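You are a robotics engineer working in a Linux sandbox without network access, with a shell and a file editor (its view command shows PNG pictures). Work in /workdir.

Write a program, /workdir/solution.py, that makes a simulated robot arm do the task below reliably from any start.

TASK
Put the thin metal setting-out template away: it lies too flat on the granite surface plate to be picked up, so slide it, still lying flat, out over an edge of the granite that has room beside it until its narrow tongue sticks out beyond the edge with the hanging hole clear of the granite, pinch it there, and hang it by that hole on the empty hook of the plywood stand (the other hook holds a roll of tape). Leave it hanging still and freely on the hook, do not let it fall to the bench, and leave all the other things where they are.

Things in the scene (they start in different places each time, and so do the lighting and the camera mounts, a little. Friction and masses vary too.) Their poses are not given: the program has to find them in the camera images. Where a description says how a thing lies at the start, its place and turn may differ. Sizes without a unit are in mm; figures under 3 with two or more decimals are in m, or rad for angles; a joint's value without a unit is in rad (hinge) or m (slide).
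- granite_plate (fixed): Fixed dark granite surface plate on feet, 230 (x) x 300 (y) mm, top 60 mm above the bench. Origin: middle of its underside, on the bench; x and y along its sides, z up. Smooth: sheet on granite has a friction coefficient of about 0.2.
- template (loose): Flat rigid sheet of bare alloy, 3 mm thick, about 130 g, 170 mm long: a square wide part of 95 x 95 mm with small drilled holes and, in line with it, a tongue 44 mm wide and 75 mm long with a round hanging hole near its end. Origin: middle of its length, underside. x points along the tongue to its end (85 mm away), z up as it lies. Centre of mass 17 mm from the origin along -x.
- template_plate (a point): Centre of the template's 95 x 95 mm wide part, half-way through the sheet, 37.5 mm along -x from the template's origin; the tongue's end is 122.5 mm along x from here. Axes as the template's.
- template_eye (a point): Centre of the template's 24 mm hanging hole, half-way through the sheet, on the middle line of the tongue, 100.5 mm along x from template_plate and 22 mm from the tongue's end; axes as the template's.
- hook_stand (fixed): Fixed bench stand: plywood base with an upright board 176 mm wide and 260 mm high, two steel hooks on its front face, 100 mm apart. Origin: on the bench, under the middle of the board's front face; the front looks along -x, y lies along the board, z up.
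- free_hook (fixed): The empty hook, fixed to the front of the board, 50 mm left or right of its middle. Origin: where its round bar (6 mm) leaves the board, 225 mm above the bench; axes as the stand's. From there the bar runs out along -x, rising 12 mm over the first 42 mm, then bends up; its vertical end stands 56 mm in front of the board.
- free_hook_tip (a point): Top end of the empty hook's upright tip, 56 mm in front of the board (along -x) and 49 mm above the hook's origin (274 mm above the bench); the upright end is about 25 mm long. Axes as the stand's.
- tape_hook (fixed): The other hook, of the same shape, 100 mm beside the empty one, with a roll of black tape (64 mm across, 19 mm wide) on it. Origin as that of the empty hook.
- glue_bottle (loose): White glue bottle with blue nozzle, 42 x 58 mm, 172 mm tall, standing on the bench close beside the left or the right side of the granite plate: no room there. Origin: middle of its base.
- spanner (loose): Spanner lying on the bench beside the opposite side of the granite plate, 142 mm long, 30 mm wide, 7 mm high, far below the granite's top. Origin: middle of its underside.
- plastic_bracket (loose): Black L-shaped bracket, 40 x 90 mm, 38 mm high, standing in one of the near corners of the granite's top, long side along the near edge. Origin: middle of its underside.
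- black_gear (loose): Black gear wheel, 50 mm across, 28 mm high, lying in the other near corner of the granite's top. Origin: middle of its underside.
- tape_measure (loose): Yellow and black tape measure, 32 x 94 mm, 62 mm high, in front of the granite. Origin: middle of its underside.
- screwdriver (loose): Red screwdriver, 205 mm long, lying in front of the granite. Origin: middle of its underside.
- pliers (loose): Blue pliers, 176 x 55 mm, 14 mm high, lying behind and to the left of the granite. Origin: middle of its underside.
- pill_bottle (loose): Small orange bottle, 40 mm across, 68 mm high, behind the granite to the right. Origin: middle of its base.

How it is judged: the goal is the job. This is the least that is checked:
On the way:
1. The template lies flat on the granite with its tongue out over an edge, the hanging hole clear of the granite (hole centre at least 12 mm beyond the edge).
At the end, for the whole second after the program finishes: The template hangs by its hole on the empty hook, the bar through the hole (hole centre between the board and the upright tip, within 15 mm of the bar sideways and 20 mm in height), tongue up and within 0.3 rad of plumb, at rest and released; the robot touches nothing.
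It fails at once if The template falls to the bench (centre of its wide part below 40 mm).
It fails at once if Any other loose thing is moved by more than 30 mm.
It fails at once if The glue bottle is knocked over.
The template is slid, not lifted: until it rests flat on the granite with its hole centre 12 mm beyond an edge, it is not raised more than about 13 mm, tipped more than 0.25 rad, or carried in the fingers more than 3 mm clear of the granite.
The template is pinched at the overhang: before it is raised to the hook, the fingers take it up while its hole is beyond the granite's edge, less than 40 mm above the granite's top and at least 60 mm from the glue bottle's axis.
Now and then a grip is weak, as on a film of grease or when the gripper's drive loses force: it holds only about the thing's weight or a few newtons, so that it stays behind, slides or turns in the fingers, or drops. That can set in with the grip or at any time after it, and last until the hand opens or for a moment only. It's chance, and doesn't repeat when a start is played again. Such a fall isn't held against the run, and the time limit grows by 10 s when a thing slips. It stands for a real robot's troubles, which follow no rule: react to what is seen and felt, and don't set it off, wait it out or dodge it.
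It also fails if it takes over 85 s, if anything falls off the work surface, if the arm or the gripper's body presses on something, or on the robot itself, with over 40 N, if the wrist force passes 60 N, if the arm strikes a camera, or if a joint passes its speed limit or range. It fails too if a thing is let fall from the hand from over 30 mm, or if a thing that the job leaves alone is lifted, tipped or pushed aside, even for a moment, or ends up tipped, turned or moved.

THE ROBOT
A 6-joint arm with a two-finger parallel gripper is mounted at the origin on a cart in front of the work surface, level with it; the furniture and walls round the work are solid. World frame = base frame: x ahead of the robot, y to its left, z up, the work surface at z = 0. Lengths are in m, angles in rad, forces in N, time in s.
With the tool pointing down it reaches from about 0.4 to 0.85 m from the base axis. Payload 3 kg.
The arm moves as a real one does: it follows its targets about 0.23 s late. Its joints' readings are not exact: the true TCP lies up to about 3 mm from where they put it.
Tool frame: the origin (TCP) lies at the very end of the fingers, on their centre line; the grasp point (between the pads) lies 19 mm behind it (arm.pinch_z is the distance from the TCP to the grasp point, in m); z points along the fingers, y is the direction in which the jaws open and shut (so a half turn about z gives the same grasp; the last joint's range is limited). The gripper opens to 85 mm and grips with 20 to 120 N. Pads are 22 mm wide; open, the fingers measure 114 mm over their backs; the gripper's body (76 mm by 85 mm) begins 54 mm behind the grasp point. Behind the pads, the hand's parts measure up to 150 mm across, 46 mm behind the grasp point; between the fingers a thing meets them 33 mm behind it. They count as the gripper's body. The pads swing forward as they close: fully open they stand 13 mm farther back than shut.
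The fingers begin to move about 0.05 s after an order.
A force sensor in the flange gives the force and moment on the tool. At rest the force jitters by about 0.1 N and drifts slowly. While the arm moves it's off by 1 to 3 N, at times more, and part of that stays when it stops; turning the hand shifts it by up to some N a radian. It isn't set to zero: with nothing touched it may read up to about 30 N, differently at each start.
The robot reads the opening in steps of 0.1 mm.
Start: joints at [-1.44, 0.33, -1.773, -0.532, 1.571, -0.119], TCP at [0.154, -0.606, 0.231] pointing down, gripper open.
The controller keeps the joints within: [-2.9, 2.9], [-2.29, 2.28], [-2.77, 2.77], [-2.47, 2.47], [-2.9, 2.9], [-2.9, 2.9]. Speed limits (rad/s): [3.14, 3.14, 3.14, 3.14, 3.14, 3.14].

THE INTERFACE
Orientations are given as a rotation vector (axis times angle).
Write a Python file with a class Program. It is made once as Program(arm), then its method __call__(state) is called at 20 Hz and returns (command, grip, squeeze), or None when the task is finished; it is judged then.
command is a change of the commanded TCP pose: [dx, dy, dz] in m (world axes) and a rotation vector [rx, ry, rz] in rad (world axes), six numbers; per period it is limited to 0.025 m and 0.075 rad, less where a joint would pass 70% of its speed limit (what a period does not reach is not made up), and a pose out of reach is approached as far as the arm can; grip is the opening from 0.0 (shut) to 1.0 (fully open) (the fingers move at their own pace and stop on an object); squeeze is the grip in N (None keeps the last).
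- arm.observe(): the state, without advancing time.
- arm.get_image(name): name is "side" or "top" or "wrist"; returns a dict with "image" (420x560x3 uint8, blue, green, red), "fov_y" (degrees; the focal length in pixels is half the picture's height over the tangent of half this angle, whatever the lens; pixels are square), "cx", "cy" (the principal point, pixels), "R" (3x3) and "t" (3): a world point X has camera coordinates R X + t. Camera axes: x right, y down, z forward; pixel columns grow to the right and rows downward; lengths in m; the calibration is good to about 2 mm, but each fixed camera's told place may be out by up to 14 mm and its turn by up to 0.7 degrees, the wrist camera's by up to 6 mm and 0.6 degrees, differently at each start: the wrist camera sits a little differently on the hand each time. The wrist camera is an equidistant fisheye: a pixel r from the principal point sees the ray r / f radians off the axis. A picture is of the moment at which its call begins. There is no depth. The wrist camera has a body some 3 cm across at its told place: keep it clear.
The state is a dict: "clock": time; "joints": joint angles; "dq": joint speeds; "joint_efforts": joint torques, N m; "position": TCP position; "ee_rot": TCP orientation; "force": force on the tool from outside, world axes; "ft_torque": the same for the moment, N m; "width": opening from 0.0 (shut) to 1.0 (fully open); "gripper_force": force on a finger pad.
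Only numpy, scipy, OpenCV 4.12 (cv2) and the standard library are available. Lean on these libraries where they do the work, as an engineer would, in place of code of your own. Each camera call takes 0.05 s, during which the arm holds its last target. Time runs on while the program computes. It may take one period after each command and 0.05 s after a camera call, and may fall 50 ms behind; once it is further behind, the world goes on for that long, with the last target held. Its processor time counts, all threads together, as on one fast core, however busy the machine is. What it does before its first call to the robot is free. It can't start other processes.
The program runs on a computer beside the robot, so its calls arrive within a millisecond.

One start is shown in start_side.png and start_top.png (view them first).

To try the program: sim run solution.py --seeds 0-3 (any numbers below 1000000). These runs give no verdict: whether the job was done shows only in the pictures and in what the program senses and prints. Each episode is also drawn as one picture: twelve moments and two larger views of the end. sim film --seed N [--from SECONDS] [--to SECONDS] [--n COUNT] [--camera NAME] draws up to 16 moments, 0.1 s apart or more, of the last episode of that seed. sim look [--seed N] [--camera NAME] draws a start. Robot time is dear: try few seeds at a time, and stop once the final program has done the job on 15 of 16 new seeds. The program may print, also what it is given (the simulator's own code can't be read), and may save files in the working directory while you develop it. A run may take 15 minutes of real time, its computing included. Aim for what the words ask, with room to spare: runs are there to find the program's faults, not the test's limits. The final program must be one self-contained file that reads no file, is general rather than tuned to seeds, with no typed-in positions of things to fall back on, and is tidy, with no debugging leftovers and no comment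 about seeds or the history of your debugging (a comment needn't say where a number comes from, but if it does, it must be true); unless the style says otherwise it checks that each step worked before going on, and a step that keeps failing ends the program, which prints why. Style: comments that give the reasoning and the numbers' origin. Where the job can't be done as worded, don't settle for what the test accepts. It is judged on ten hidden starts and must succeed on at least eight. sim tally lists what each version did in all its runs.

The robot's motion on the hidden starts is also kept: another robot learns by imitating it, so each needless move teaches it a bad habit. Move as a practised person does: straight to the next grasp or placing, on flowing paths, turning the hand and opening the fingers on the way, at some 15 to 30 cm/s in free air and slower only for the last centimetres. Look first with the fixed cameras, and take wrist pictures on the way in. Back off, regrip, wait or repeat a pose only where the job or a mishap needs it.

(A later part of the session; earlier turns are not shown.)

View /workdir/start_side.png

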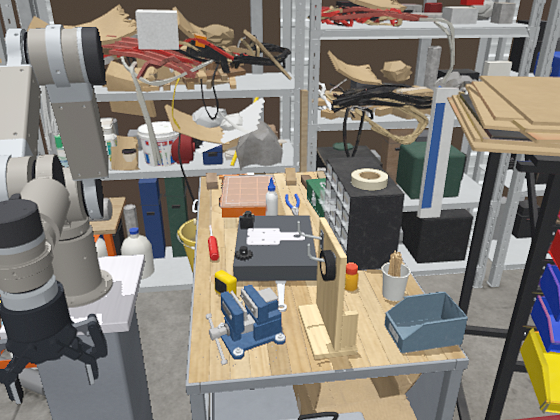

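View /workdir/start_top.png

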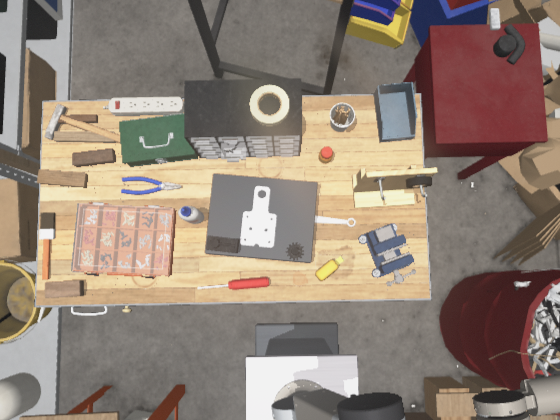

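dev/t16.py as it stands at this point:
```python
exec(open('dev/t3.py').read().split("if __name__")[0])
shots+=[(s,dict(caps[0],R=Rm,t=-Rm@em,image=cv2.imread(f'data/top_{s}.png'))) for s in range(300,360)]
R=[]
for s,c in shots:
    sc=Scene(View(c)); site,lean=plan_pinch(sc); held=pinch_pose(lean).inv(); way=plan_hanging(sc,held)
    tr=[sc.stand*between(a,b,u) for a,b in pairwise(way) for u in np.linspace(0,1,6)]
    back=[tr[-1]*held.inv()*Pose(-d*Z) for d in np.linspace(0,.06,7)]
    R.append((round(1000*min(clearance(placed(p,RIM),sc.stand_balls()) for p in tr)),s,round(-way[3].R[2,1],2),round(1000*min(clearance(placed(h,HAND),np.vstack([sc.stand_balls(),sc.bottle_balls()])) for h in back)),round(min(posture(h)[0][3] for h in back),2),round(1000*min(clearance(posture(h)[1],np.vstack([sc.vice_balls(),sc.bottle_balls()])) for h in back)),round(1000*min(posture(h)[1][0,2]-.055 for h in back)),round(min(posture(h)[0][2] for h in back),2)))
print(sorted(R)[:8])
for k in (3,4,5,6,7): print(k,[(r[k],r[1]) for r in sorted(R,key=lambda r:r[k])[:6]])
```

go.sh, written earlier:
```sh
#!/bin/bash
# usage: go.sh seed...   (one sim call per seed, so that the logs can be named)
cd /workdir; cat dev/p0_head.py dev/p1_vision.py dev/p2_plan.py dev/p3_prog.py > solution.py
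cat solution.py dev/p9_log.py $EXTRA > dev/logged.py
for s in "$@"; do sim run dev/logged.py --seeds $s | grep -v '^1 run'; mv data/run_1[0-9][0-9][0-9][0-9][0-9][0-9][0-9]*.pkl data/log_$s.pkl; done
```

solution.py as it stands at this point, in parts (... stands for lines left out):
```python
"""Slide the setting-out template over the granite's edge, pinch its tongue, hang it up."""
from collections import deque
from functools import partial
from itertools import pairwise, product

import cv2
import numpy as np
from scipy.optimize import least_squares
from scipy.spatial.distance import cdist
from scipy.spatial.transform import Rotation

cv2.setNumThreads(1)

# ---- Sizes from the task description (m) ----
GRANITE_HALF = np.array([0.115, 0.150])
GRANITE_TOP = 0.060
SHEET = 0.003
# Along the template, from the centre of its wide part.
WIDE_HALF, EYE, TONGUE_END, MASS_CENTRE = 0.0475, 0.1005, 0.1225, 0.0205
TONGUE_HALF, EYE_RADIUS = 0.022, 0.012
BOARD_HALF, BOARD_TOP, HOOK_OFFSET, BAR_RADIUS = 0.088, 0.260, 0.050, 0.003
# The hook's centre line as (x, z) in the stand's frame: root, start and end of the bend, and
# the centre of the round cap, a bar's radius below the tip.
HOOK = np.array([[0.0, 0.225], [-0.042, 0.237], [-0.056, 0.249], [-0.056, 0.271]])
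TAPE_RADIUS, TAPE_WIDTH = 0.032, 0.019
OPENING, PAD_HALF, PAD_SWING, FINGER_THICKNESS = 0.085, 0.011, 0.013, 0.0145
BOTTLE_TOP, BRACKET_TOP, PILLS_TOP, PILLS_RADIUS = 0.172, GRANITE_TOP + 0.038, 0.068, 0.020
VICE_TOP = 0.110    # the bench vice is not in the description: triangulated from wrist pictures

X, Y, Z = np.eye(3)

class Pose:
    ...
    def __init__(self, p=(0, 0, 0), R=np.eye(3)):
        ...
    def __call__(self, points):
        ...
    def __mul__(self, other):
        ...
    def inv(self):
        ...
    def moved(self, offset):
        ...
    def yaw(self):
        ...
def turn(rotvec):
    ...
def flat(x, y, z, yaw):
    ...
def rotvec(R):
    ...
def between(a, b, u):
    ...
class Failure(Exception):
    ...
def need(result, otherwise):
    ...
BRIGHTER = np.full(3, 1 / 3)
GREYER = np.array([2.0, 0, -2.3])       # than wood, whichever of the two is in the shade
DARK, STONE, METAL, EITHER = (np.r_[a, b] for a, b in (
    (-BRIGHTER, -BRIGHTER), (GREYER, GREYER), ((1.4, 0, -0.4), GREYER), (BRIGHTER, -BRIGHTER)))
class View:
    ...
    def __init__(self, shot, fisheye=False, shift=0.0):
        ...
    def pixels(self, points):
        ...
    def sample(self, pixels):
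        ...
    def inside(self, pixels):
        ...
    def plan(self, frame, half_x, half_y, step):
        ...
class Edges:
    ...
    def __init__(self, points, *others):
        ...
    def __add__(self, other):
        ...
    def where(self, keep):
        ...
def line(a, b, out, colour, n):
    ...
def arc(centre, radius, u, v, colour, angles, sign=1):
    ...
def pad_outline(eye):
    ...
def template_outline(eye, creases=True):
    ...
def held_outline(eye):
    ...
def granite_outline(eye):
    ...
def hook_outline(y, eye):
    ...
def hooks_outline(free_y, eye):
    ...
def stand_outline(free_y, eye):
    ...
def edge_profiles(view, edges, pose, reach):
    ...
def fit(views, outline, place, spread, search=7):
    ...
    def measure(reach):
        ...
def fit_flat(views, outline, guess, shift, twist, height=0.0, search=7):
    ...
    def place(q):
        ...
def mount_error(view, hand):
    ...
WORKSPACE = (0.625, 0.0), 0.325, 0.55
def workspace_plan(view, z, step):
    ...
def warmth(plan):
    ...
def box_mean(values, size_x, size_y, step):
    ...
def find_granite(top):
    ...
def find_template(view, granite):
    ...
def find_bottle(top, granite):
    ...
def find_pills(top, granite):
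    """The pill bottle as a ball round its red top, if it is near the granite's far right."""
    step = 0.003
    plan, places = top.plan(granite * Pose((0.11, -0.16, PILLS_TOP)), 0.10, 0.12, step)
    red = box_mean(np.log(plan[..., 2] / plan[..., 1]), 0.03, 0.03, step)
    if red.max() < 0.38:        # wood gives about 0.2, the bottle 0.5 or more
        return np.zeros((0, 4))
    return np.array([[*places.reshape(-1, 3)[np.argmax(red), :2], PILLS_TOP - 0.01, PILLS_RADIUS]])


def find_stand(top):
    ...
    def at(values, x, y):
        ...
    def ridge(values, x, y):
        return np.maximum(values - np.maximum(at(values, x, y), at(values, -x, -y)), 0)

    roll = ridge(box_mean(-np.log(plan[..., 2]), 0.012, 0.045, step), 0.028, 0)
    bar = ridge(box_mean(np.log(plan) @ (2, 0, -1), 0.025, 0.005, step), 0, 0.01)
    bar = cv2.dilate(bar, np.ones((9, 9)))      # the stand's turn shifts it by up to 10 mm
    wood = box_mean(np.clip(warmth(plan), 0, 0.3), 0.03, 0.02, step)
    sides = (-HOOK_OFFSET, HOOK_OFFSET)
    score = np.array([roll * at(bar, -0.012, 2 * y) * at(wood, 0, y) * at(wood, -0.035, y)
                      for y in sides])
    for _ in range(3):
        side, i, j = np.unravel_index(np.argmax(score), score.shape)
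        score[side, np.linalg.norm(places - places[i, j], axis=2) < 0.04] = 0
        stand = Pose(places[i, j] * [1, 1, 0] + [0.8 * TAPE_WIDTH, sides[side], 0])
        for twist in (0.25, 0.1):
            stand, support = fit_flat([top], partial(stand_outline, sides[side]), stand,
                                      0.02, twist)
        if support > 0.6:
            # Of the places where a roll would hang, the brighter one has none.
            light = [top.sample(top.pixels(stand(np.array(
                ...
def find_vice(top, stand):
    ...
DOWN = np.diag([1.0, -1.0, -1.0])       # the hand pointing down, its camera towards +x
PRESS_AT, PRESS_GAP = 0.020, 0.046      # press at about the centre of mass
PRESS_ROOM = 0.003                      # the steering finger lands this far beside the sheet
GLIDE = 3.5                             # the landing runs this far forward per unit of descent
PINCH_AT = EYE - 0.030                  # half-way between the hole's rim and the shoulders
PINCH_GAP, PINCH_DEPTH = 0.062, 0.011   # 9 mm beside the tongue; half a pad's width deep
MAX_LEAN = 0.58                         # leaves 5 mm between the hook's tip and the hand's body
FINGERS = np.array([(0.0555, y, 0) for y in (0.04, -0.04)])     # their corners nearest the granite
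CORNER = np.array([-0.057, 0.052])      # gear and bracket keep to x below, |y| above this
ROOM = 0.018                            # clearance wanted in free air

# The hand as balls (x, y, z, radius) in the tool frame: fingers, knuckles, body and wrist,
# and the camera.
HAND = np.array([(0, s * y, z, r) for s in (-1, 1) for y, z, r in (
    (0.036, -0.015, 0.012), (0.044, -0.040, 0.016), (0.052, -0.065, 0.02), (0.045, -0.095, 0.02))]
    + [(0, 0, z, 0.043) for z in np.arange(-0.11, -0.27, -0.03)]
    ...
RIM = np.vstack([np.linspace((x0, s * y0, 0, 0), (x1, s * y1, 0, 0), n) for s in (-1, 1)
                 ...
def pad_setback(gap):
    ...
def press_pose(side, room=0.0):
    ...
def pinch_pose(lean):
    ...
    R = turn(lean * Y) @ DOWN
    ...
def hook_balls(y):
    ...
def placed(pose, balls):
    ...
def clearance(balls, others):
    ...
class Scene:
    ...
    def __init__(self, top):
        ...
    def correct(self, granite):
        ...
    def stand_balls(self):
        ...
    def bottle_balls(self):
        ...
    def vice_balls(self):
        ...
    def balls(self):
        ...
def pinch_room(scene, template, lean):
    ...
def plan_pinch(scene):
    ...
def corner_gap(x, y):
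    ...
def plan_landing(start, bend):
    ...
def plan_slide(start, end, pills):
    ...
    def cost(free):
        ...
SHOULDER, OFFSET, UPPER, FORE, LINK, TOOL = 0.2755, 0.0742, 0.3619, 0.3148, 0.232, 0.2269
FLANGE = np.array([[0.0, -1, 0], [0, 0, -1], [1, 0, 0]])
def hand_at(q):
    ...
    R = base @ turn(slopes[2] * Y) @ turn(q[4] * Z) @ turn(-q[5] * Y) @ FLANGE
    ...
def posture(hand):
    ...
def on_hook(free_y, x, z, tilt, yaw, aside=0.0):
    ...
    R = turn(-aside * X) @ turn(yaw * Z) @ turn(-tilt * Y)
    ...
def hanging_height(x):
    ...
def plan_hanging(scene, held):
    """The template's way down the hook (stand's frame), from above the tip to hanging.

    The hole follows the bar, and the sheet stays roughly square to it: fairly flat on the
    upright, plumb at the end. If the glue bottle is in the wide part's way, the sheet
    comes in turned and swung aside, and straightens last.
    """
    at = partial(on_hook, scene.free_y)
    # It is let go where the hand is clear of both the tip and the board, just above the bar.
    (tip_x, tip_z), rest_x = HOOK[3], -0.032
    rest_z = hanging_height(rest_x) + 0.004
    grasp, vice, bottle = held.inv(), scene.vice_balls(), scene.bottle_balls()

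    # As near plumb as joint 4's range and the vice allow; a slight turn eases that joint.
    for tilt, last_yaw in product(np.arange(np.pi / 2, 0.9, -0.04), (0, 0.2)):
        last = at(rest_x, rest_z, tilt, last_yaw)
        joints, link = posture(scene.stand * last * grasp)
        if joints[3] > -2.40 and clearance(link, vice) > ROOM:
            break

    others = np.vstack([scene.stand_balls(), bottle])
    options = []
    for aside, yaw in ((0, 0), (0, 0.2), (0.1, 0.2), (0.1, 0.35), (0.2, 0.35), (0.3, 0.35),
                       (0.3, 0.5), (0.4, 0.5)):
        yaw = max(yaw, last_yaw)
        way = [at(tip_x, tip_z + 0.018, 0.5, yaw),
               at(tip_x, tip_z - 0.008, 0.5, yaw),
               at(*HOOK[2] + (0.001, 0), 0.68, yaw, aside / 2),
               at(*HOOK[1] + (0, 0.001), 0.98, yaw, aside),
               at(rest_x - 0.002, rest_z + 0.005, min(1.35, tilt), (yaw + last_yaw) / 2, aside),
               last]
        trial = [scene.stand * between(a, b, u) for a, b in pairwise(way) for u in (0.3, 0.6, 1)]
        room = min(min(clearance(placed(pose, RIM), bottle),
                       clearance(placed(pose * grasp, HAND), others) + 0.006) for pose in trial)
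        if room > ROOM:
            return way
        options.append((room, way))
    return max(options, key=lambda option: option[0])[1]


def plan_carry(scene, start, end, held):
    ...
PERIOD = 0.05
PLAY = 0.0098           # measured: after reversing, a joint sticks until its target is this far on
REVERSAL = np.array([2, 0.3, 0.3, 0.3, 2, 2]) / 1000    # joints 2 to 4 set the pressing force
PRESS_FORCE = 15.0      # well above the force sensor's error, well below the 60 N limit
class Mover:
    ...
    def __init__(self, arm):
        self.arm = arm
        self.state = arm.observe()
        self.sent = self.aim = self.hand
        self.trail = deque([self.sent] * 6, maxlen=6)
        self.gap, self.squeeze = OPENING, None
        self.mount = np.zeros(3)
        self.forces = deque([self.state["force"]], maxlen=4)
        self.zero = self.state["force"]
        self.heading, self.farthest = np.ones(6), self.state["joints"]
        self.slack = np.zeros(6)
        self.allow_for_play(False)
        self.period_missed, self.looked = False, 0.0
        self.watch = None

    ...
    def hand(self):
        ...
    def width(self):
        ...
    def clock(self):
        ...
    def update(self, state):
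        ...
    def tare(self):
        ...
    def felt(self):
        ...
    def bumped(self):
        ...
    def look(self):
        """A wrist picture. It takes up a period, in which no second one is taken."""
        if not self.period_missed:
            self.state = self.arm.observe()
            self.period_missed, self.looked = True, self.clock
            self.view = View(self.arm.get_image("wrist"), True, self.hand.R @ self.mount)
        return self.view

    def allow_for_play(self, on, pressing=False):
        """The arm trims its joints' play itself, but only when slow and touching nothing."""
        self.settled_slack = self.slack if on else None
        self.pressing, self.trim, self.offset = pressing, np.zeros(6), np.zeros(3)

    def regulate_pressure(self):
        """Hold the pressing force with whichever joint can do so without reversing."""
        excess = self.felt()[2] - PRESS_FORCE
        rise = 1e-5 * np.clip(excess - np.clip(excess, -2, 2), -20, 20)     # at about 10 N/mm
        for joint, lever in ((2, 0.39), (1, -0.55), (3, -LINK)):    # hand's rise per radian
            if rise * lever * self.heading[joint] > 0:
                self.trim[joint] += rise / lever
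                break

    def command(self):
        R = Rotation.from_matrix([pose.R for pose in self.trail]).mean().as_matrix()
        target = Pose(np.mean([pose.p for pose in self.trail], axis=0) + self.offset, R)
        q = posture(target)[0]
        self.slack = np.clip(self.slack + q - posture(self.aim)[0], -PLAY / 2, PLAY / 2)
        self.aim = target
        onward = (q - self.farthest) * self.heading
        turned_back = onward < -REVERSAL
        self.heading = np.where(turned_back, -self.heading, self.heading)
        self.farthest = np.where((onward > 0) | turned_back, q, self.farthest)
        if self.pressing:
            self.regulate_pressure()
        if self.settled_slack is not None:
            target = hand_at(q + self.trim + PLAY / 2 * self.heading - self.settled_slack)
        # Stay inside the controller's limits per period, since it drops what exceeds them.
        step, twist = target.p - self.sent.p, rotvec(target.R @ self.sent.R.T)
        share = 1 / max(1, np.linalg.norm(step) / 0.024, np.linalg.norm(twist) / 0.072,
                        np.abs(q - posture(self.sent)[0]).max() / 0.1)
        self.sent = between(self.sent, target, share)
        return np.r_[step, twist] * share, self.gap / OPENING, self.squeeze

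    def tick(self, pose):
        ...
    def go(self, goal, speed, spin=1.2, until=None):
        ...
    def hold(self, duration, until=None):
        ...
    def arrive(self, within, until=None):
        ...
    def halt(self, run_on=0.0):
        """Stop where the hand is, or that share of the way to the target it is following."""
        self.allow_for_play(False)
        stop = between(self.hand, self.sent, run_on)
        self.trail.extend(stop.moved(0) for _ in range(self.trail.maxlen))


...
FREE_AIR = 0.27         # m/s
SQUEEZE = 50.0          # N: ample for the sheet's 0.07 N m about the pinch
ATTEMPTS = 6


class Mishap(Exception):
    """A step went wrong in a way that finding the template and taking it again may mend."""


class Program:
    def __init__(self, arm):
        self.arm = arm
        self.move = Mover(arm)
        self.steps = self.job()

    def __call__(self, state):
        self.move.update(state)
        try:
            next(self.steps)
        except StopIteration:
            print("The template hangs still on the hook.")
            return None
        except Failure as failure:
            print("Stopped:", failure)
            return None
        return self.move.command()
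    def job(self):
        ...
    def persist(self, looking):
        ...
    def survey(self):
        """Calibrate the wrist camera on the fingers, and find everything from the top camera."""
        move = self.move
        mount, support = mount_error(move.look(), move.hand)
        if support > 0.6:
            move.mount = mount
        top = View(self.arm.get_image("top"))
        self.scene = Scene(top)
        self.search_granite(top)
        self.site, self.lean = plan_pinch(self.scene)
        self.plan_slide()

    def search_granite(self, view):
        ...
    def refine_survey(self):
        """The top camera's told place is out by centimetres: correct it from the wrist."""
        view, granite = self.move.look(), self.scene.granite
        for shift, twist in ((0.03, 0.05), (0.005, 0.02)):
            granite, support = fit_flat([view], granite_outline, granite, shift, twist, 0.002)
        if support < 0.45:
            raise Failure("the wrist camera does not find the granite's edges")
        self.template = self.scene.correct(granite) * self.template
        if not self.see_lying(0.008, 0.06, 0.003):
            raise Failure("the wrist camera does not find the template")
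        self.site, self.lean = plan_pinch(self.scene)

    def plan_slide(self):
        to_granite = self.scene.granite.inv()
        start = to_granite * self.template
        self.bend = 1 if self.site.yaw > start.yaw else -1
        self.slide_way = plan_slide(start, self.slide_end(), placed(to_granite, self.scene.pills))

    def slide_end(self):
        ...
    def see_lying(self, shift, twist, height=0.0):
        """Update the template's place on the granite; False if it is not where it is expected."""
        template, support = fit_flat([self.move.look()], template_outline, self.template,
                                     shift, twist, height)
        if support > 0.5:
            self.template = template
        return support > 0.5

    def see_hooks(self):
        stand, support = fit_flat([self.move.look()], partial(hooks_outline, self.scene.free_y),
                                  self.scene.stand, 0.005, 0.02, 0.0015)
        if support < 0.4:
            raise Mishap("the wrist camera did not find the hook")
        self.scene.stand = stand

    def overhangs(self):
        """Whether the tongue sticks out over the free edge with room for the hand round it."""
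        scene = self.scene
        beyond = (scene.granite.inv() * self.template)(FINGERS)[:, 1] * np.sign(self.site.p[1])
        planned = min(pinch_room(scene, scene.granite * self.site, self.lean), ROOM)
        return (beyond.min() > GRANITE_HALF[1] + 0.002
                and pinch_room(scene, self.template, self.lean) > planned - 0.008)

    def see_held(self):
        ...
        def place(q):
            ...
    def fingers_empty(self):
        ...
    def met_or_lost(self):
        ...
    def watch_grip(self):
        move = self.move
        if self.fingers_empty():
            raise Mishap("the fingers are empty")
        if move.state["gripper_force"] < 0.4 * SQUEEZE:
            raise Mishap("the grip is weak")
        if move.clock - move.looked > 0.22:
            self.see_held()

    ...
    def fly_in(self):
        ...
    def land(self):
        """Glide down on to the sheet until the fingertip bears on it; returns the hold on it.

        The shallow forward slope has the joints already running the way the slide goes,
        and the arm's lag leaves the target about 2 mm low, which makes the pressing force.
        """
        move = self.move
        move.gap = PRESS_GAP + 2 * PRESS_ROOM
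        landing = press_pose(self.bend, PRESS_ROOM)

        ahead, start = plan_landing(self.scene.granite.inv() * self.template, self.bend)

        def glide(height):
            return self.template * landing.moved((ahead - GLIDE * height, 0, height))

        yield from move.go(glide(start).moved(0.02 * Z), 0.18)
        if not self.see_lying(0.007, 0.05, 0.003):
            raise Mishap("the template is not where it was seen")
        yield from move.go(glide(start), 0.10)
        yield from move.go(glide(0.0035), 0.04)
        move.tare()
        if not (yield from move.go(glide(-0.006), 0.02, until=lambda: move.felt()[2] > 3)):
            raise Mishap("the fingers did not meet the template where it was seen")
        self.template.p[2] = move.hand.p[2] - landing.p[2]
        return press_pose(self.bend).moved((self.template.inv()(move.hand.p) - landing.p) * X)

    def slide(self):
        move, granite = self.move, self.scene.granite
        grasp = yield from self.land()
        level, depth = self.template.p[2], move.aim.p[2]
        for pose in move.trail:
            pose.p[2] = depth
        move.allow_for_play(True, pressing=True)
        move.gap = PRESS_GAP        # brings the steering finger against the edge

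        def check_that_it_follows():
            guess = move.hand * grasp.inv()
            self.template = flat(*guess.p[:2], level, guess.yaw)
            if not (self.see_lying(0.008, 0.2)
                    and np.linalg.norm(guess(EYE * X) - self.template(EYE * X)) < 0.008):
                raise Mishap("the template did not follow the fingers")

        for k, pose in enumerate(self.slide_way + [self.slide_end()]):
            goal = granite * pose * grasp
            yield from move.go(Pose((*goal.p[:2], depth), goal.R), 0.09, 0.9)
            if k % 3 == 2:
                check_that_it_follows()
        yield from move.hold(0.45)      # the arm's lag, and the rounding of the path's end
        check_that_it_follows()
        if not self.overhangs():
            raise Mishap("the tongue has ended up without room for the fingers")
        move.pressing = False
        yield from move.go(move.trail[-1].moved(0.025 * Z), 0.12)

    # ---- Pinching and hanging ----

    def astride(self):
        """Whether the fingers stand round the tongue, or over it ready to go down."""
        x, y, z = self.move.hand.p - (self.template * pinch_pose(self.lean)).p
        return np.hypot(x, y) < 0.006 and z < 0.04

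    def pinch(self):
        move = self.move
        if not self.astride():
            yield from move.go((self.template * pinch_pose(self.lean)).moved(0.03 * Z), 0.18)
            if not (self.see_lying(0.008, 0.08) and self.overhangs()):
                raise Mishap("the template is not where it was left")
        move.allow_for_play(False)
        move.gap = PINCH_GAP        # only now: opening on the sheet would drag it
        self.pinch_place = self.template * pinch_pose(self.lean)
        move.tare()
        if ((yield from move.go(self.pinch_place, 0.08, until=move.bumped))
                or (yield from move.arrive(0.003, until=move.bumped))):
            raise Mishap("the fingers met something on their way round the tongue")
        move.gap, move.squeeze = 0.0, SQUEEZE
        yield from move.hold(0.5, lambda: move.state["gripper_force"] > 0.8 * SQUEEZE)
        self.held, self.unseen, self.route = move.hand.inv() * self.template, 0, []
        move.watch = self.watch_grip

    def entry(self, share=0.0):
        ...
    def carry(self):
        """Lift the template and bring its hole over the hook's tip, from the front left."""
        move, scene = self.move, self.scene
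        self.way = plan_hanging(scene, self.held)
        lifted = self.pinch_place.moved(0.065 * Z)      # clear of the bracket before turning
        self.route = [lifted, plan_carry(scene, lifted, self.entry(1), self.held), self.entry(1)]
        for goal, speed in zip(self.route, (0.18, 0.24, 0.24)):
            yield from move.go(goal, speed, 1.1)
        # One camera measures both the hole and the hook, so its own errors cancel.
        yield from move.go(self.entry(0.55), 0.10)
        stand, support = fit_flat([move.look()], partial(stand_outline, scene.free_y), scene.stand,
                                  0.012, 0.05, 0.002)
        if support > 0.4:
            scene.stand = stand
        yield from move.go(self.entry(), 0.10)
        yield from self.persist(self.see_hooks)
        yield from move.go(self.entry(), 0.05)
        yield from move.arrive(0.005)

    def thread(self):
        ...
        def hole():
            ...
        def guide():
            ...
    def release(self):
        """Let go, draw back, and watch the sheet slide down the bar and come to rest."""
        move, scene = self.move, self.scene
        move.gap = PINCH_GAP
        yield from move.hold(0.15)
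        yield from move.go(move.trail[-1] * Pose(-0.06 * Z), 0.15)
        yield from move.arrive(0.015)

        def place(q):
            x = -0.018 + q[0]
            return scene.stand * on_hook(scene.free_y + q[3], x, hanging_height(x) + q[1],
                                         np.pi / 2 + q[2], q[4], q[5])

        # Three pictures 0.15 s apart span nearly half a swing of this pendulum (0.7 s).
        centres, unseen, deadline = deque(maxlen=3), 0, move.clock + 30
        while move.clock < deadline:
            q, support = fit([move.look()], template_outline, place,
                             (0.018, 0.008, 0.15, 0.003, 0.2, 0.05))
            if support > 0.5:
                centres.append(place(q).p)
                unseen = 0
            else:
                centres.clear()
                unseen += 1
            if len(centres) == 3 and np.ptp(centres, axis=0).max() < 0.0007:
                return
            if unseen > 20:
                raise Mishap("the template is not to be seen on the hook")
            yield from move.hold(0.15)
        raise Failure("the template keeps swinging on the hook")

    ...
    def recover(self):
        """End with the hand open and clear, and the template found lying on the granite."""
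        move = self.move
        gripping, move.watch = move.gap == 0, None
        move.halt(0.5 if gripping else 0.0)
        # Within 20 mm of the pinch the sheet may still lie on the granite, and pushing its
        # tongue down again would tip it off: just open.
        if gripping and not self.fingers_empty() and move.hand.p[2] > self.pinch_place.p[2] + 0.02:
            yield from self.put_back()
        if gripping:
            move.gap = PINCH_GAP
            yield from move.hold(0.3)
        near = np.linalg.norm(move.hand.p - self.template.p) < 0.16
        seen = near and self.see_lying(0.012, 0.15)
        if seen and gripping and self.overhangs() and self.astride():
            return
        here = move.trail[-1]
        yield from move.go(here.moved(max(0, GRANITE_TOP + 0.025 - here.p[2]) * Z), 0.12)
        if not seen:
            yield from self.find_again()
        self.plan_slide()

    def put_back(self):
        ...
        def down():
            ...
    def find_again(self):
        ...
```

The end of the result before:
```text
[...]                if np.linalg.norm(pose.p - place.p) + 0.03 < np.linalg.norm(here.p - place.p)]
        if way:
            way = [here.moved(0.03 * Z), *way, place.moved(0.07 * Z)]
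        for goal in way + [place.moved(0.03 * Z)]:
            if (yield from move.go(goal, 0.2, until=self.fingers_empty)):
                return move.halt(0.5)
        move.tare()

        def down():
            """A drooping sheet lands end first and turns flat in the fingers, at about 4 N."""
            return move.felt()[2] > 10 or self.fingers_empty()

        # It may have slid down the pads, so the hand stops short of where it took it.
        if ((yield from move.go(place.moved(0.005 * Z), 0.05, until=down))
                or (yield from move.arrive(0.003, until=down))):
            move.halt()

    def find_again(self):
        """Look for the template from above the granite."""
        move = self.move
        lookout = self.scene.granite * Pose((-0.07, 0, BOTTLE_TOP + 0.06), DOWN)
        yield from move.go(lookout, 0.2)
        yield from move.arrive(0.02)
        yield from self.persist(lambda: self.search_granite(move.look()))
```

```bash
cd /workdir && python3 - <<'EOF'
def sub(p,a,b):
    assert a in p,a
    return p.replace(a,b)
p=open('dev/p0_head.py').read()
p=sub(p,'''"""Slide the setting-out template over the granite's edge, pinch its tongue, hang it up."""''','''"""Slide the setting-out template over the granite's edge, pinch its tongue, hang it up.

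The top camera finds the things, and the wrist camera corrects their places on the way in.
One fingertip drags the sheet while the other steers it round to the side away from the glue
bottle. The jaws then take the overhanging tongue across its width, bring the hole over the
hook's tip and lower it along the bar. If the sheet slips, it is laid back or found again on
the granite, and taken anew.
"""''')
open('dev/p0_head.py','w').write(p)

p=open('dev/p1_vision.py').read()
p=sub(p,"WIDE_HALF, EYE, TONGUE_END, MASS_CENTRE = 0.0475, 0.1005, 0.1225, 0.0205","WIDE_HALF, EYE, TONGUE_END = 0.0475, 0.1005, 0.1225")
p=sub(p,"TAPE_RADIUS, TAPE_WIDTH = 0.032, 0.019","TAPE_WIDTH, TAPE_MEASURE_TOP = 0.019, 0.062")
p=sub(p,"    if red.max() < 0.38:        # wood gives about 0.2, the bottle 0.5 or more","    if red.max() < 0.3:         # measured: wood gives up to 0.2, the bottle 0.4 and more")
open('dev/p1_vision.py','w').write(p)

p=open('dev/p2_plan.py').read()
p=sub(p,'''    # As near plumb as joint 4's range and the vice allow; a slight turn eases that joint.
''','''    # As near plumb as joint 4's range (2.47 rad) and the things under that joint allow, up to
    # the end of the retreat; a slight turn eases the joint.
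''')
p=sub(p,'''        joints, link = posture(scene.stand * last * grasp)
        if joints[3] > -2.40 and clearance(link, vice) > ROOM:
            break
''','''        postures = [posture(scene.stand * last * grasp * Pose(-d * Z)) for d in (0, RETREAT)]
        if all(joints[3] > -2.43 and clearance(link, vice) > ROOM
               and link[0, 2] - link[0, 3] > TAPE_MEASURE_TOP + ROOM for joints, link in postures):
            break
''')
p=sub(p,"ROOM = 0.018 ","RETREAT = 0.06                          # backs the fingers out past the hook's tip\nROOM = 0.018 ")
open('dev/p2_plan.py','w').write(p)

p=open('dev/p3_prog.py').read()
p=sub(p,"Pose(-0.06 * Z), 0.15)","Pose(-RETREAT * Z), 0.15)")
p=sub(p,'''        stop = between(self.hand, self.sent, run_on)
        self.trail.extend(stop.moved(0) for _ in range(self.trail.maxlen))
''','''        self.trail.extend([between(self.hand, self.sent, run_on)] * self.trail.maxlen)
''')
p=sub(p,'''    def allow_for_play(self, on, pressing=False):
        """The arm trims its joints' play itself, but only when slow and touching nothing."""
        self.settled_slack = self.slack if on else None
        self.pressing, self.trim, self.offset = pressing, np.zeros(6), np.zeros(3)
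''','''    def allow_for_play(self, on):
        """From now on, step each joint's target across its play whenever it reverses.

        The arm trims the play itself, but only when slow and touching nothing.
        Switching either way also drops the corrections made so far.
        """
        self.settled_slack = self.slack if on else None
        self.pressing, self.trim, self.offset = False, np.zeros(6), np.zeros(3)

    def start_pressing(self):
        """Keep the target at its present height, and regulate the pressing force from there."""
        for pose in self.trail:
            pose.p[2] = self.aim.p[2]
        self.allow_for_play(True)
        self.pressing = True
''')
p=sub(p,'''        for pose in move.trail:
            pose.p[2] = depth
        move.allow_for_play(True, pressing=True)
''','''        move.start_pressing()
''')
p=sub(p,'''        self.heading, self.farthest = np.ones(6), self.state["joints"]
        self.slack = np.zeros(6)
''','''        # For each joint: which way it runs, how far it has got, and where it is in its play.
        self.heading, self.farthest, self.slack = np.ones(6), self.state["joints"], np.zeros(6)
''')
p=sub(p,'''        self.period_missed, self.looked = False, 0.0
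        self.watch = None
''','''        self.period_missed, self.looked, self.view = False, 0.0, None
        self.watch = None       # called every period while set
''')
p=sub(p,'''    def command(self):
''','''    def command(self):
        """This period's order for the arm."""
''')
p=sub(p,'''class Program:
    def __init__(self, arm):
        self.arm = arm
        self.move = Mover(arm)
''','''class Program:
    def __init__(self, arm):
        self.arm = arm
        self.move = Mover(arm)
        # What is known: the fixed things, and the template as it lies or is held in the hand.
        self.scene = self.template = self.held = None
        self.unseen = 0
        # What is planned: the slide, the pinch, the hand's route and the way down the hook.
        self.site = self.bend = self.slide_way = self.lean = self.pinch_place = self.way = None
        self.route = []
''')
p=sub(p,'''        if support > 0.6:
            move.mount = mount
''','''        if support < 0.5:
            raise Failure("the wrist camera does not see the finger pads")
        move.mount += mount
''')
p=sub(p,"The top camera's told place is out by centimetres: correct it from the wrist.","The top camera's told place may be 14 mm out: correct the scene from the wrist.")
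p=p.replace("self.plan_slide()","self.prepare_slide()").replace("def plan_slide(self)","def prepare_slide(self)")
old=p[p.index("    def see_hooks(self):"):p.index("    def overhangs(self):")]
p=sub(p,old,'''    def see_stand(self, outline, shift, twist):
        stand, support = fit_flat([self.move.look()], partial(outline, self.scene.free_y),
                                  self.scene.stand, shift, twist, 0.002)
        if support < 0.4:
            raise Mishap("the wrist camera did not find the hook")
        self.scene.stand = stand

''')
old=p[p.index("        stand, support = fit_flat([move.look()], partial(stand_outline"):p.index("        yield from move.go(self.entry(), 0.05)")]
p=sub(p,old,'''        yield from self.persist(partial(self.see_stand, stand_outline, 0.012, 0.05))
        yield from move.go(self.entry(), 0.10)
        yield from self.persist(partial(self.see_stand, hooks_outline, 0.005, 0.02))
''')
p=sub(p,"        landing = press_pose(self.bend, PRESS_ROOM)\n\n        ahead","        landing = press_pose(self.bend, PRESS_ROOM)\n        ahead")
p=sub(p,'''    def slide(self):
''','''    def slide(self):
        """Drag the sheet round to its site at the edge, and lift off."""
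''')
p=sub(p,'''    def pinch(self):
''','''    def pinch(self):
        """Come down round the tongue and close; from then on the grip is watched."""
''')
p=sub(p,'''        if move.clock - move.looked > 0.22:
''','''        if move.clock - move.looked > 0.22:     # on grease it slips with no change in force
''')
open('dev/p3_prog.py','w').write(p)
EOF
bash dev/go.sh; export OMP_NUM_THREADS=1; python3 dev/t16.py | sed 's/np.float64//g'; python3 dev/t13.py | awk '{print $11}' | sort -n | uniq -c | tr '\n' ';'; python3 -m pyflakes solution.py 2>&1 | head; awk 'length>100{print FILENAME": "FNR}' solution.py; python3 - <<'EOF'
import re,ast
s=open('/workdir/solution.py').read(); t=ast.parse(s)
names=[n.name for n in ast.walk(t) if isinstance(n,(ast.FunctionDef,ast.ClassDef))]+[n.id for a in t.body if isinstance(a,ast.Assign) for x in a.targets for n in ast.walk(x) if isinstance(n,ast.Name)]+[a.name for n in t.body if isinstance(n,(ast.Import,ast.ImportFrom)) for a in n.names]
print([n for n in names if len(re.findall(r'\b'+n+r'\b',s))<2], len(s.splitlines()))
EOF
sed -n '/^# Planning/,/^# Motion/p' solution.py | head -75
```

```text
[(17, 100, (0.28), 13, (-2.34), 40, 89, (-2.2)), (17, 328, (0.28), 13, (-2.19), 36, 95, (-2.11)), (17, 349, (0.28), 13, (-2.37), 54, 93, (-2.28)), (18, 138, (0.26), 20, (-2.42), 38, 81, (-2.18)), (19, 121, (-0.0), 25, (-2.18), 21, 100, (-2.12)), (19, 306, (-0.0), 24, (-2.42), 53, 93, (-2.3)), (19, 335, (-0.0), 25, (-2.25), 39, 90, (-2.17)), (19, 354, (-0.0), 25, (-2.01), 21, 106, (-2.03))]
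3 [(13, 0), (13, 5), (13, 7), (13, 10), (13, 11), (13, 100)]
4 [((-2.43), 110), ((-2.43), 336), ((-2.42), 114), ((-2.42), 138), ((-2.42), 306), ((-2.42), 310)]
5 [(18, 104), (18, 122), (18, 322), (19, 127), (19, 305), (19, 350)]
6 [(80, 310), (80, 316), (81, 102), (81, 114), (81, 125), (81, 127)]
7 [((-2.43), 4), ((-2.39), 336), ((-2.39), 343), ((-2.36), 118), ((-2.36), 134), ((-2.34), 0)]
     41 0;      9 2;      1 7;      1 9;      2 14;      3 18;      1 25;      1 28;      1 30;['Program', '__mul__', '__add__', 'numpy'] 1295
# Planning
# ======================================================================================

DOWN = np.diag([1.0, -1.0, -1.0])       # the hand pointing down, its camera towards +x
PRESS_AT, PRESS_GAP = 0.020, 0.046      # press at about the centre of mass
PRESS_ROOM = 0.003                      # the steering finger lands this far beside the sheet
GLIDE = 3.5                             # the landing runs this far forward per unit of descent
PINCH_AT = EYE - 0.030                  # half-way between the hole's rim and the shoulders
PINCH_GAP, PINCH_DEPTH = 0.062, 0.011   # 9 mm beside the tongue; half a pad's width deep
MAX_LEAN = 0.58                         # leaves 5 mm between the hook's tip and the hand's body
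FINGERS = np.array([(0.0555, y, 0) for y in (0.04, -0.04)])     # their corners nearest the granite
CORNER = np.array([-0.057, 0.052])      # gear and bracket keep to x below, |y| above this
RETREAT = 0.06                          # backs the fingers out past the hook's tip
ROOM = 0.018                            # clearance wanted in free air

# The hand as balls (x, y, z, radius) in the tool frame: fingers, knuckles, body and wrist,
# and the camera.
HAND = np.array([(0, s * y, z, r) for s in (-1, 1) for y, z, r in (
    (0.036, -0.015, 0.012), (0.044, -0.040, 0.016), (0.052, -0.065, 0.02), (0.045, -0.095, 0.02))]
    + [(0, 0, z, 0.043) for z in np.arange(-0.11, -0.27, -0.03)]
    + [(0.085, -0.005, -0.143, 0.015)])

# The template's rim, as balls of no size in its own frame.
RIM = np.vstack([np.linspace((x0, s * y0, 0, 0), (x1, s * y1, 0, 0), n) for s in (-1, 1)
                 for x0, y0, x1, y1, n in (
                     (-WIDE_HALF, 0.008, -WIDE_HALF, 0.040, 4),
                     (-0.040, WIDE_HALF, 0.040, WIDE_HALF, 7),
                     (WIDE_HALF, 0.040, WIDE_HALF, 0.040, 1),
                     (0.065, TONGUE_HALF, TONGUE_END - 0.003, TONGUE_HALF - 0.002, 4))])


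def pad_setback(gap):
    """How far behind the TCP the finger ends are: they swing on an arc as the hand opens."""
    return np.interp(gap, (0, 0.02, 0.044, 0.062, OPENING), (0, 0, 0.002, 0.0057, PAD_SWING))


def press_pose(side, room=0.0):
    """The hand in the template's frame, ready to slide it towards the given side (+1: left).

    The hand is too stiff to load two fingertips evenly, and under one the sheet just pivots.
    So it is rolled a little: one tip presses on the sheet and drags it, the other reaches
    half-way down the sheet's side edge, on the outside of the bend, and makes it turn.
    """
    gap = PRESS_GAP + 2 * room
    roll = turn(side * SHEET / 2 / PRESS_GAP * X)
    pressing_tip = np.array([PRESS_AT, -side * (WIDE_HALF + room - gap), SHEET / 2])
    return Pose(pressing_tip + roll @ (0, -side * gap / 2, -pad_setback(gap)), roll @ DOWN)


def pinch_pose(lean):
    """The hand in the template's frame, astride the tongue and leaning over its end."""
    R = turn(lean * Y) @ DOWN
    return Pose(PINCH_AT * X + R[:, 2] * (PINCH_DEPTH + pad_setback(2 * TONGUE_HALF)), R)


def hook_balls(y):
    return np.array([(x, y, z, BAR_RADIUS) for a, b in zip(HOOK, HOOK[1:])
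                     for x, z in np.linspace(a, b, 5)])


def placed(pose, balls):
    return np.c_[pose(balls[:, :3]), balls[:, 3]]


def clearance(balls, others):
    gaps = cdist(balls[:, :3], others[:, :3]) - balls[:, 3:] - others[:, 3]
    return gaps.min(initial=np.inf)


class Scene:
    """The things that stay where they are, as first seen by the top camera."""

    def __init__(self, top):
        self.granite = need(find_granite(top), "the granite plate is not to be seen")
        self.bottle = need(find_bottle(top, self.granite), "the glue bottle is not to be seen")
```

```bash
cd /workdir && python3 - <<'EOF'
def sub(p,a,b):
    assert a in p,a
    return p.replace(a,b)
p=open('dev/p2_plan.py').read()
p=sub(p,"# half-way between the hole's rim and the shoulders","# about half-way from the hole's rim to the shoulders")
p=sub(p,"MAX_LEAN = 0.58                         # leaves 5 mm between the hook's tip and the hand's body\nFINGERS = np.array([(0.0555, y, 0) for y in (0.04, -0.04)])     # their corners nearest the granite\nCORNER = np.array([-0.057, 0.052])      # gear and bracket keep to x below, |y| above this\n",
"MAX_LEAN = 0.58                         # with more, the hook's tip would near the hand's body\n")
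p=sub(p,'''# The hand as balls (x, y, z, radius) in the tool frame: fingers, knuckles, body and wrist,
# and the camera.
''','''# The pinching fingers' corners nearest the granite, in the template's frame.
FINGERS = np.array([(PINCH_AT - 0.015, y, 0) for y in (0.04, -0.04)])
# Gear and bracket stand in the granite's near corners. In its frame, they were seen to keep to
# an x below and a |y| above these.
CORNER = np.array([-0.057, 0.052])

# The hand as balls (x, y, z, radius) in the tool frame, roughly to the described sizes: fingers,
# knuckles, body and wrist, and the camera.
''')
open('dev/p2_plan.py','w').write(p)
p=open('dev/p1_vision.py').read()
p=sub(p,'''# The hook's centre line as (x, z) in the stand's frame: root, start and end of the bend, and
# the centre of the round cap, a bar's radius below the tip.
''','''# The hook's centre line as (x, z) in the stand's frame: root, start and end of the bend, and
# the centre of the round cap, a bar's radius below the tip.
''')
open('dev/p1_vision.py','w').write(p)
EOF
bash dev/go.sh; md5sum solution.py; sim run solution.py --seeds 200-203
```

```text
0ae2b4d593b730019a382826d4f4065d  solution.py
seed 200: ran (17.82 s, 0.07 s of it while the program computed)
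  peaks (forces smoothed over 0.04 s; joint_speed as a share of its limit): {'wrist_N': 28.01, 'joint_speed': 0.39}
  printed:
    The template hangs still on the hook.
seed 201: ran (17.25 s, 0.1 s of it while the program computed)
  peaks (forces smoothed over 0.04 s; joint_speed as a share of its limit): {'wrist_N': 27.67, 'joint_speed': 0.4}
  printed:
    The template hangs still on the hook.
seed 202: ran (18.77 s, 0.07 s of it while the program computed)
  peaks (forces smoothed over 0.04 s; joint_speed as a share of its limit): {'wrist_N': 29.03, 'joint_speed': 0.38}
  printed:
    The template hangs still on the hook.
seed 203: ran (17.98 s, 0.08 s of it while the program computed)
  peaks (forces smoothed over 0.04 s; joint_speed as a share of its limit): {'wrist_N': 24.86, 'joint_speed': 0.41}
  printed:
    The template hangs still on the hook.
seed 200 drawn, picture: /workdir/pics/film_39_200.png
seed 201 drawn, picture: /workdir/pics/film_39_201.png
seed 202 drawn, picture: /workdir/pics/film_39_202.png
seed 203 drawn, picture: /workdir/pics/film_39_203.png
4 run
```

```bash
cd /workdir && cat > dev/verify.py <<'EOF'
import sys,glob,subprocess,cv2,numpy as np,os
rows=[]
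for s in sys.argv[1:]:
    f=max(glob.glob(f'pics/film_*_{s}.png'),key=os.path.getmtime); im=cv2.imread(f)
    wrist,top=im[675:,:600],im[675:,600:]
    start=cv2.resize(cv2.imread(subprocess.run(['sim','look','--seed',s,'--camera','top'],capture_output=True,text=True).stdout.split()[1]),(600,450),interpolation=cv2.INTER_CUBIC)
    crop=lambda a:cv2.resize(a[140:340,150:480],None,fx=2.25,fy=2.25,interpolation=cv2.INTER_CUBIC)
    g=lambda a:(lambda x:x/cv2.GaussianBlur(x,(0,0),25))(cv2.GaussianBlur(cv2.cvtColor(a,cv2.COLOR_BGR2GRAY).astype('f4')+10,(0,0),.7))
    a,b=g(start),g(top); ov=np.clip(np.dstack([b,b,a])*120,0,255).astype('u1')
    w=wrist.copy(); cv2.putText(w,s,(5,40),0,1,(0,255,0),2); rows.append(np.hstack([w,crop(top),crop(ov)]))
cv2.imwrite('pics/V.png',np.vstack(rows))
EOF
python3 dev/verify.py 200 201 202 203
```

View /workdir/pics/V.png

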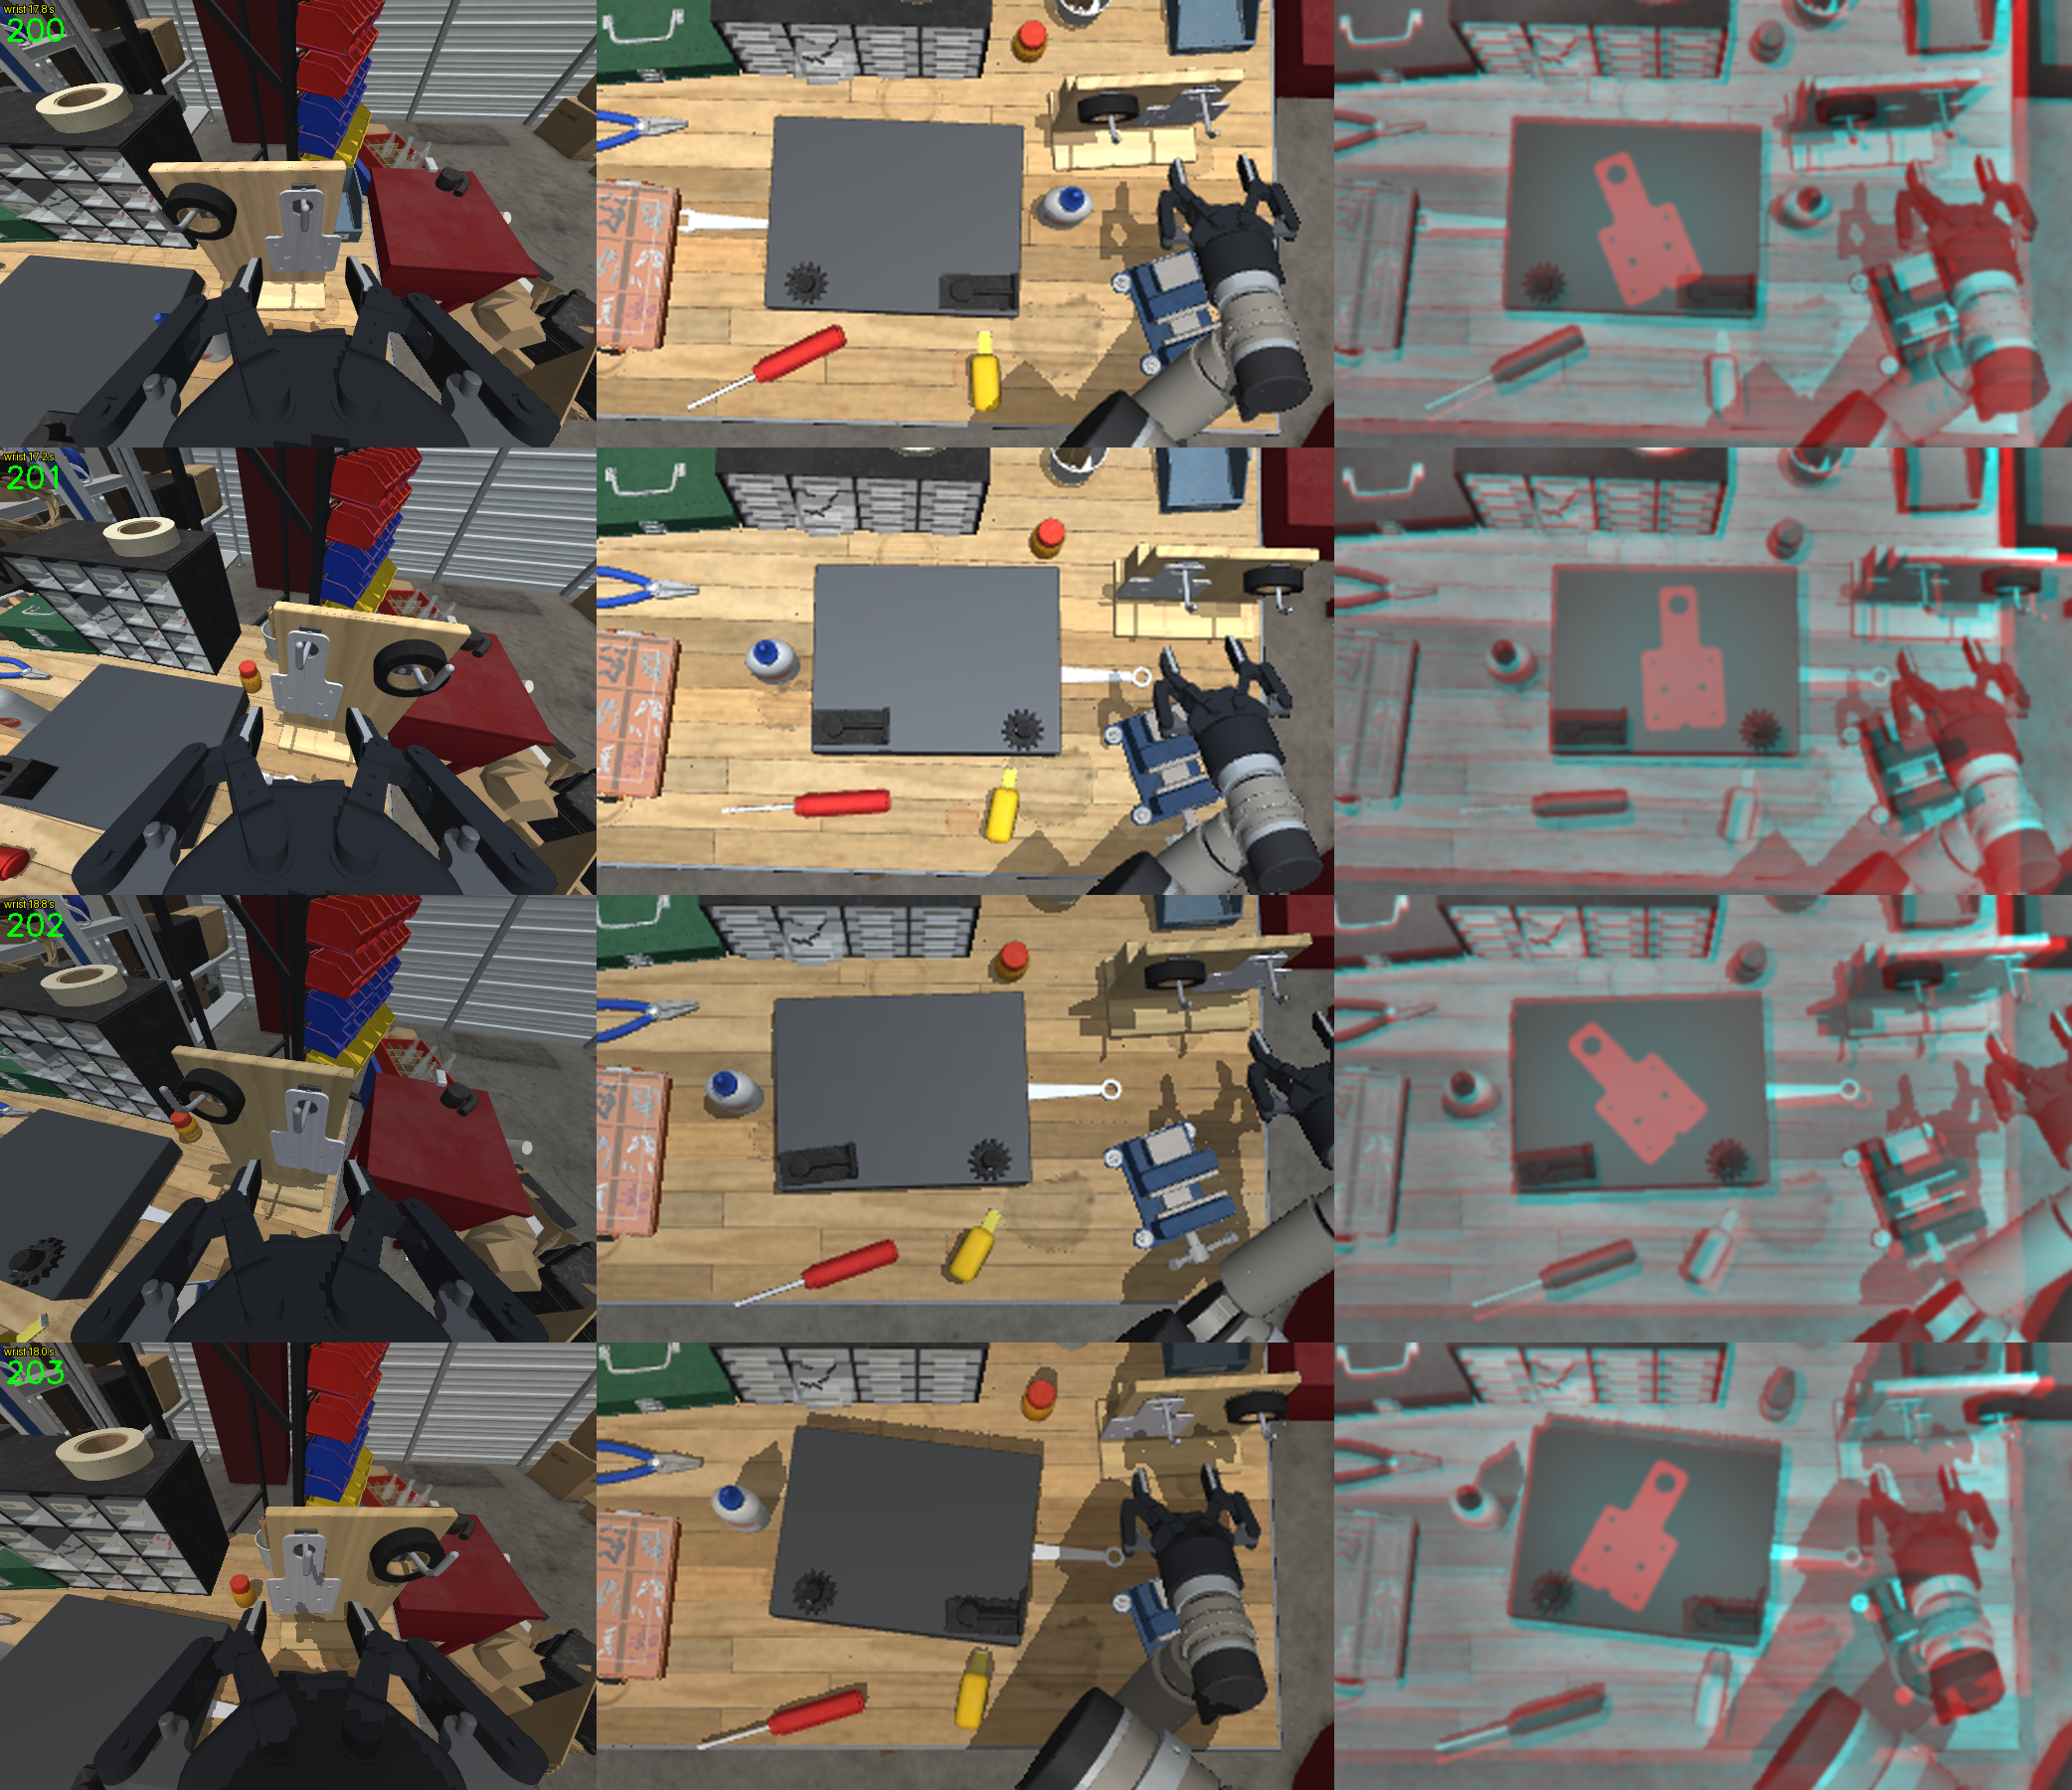

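```bash
cd /workdir && sim film --seed 200 --camera top --n 2; python3 -c "
import cv2,glob,os; f=max(glob.glob('pics/part_*_200.png'),key=os.path.getmtime); print(f,cv2.imread(f).shape)"
```

```text
picture: /workdir/pics/part_2_200.png
pics/part_2_200.png (450, 1200, 3)
```

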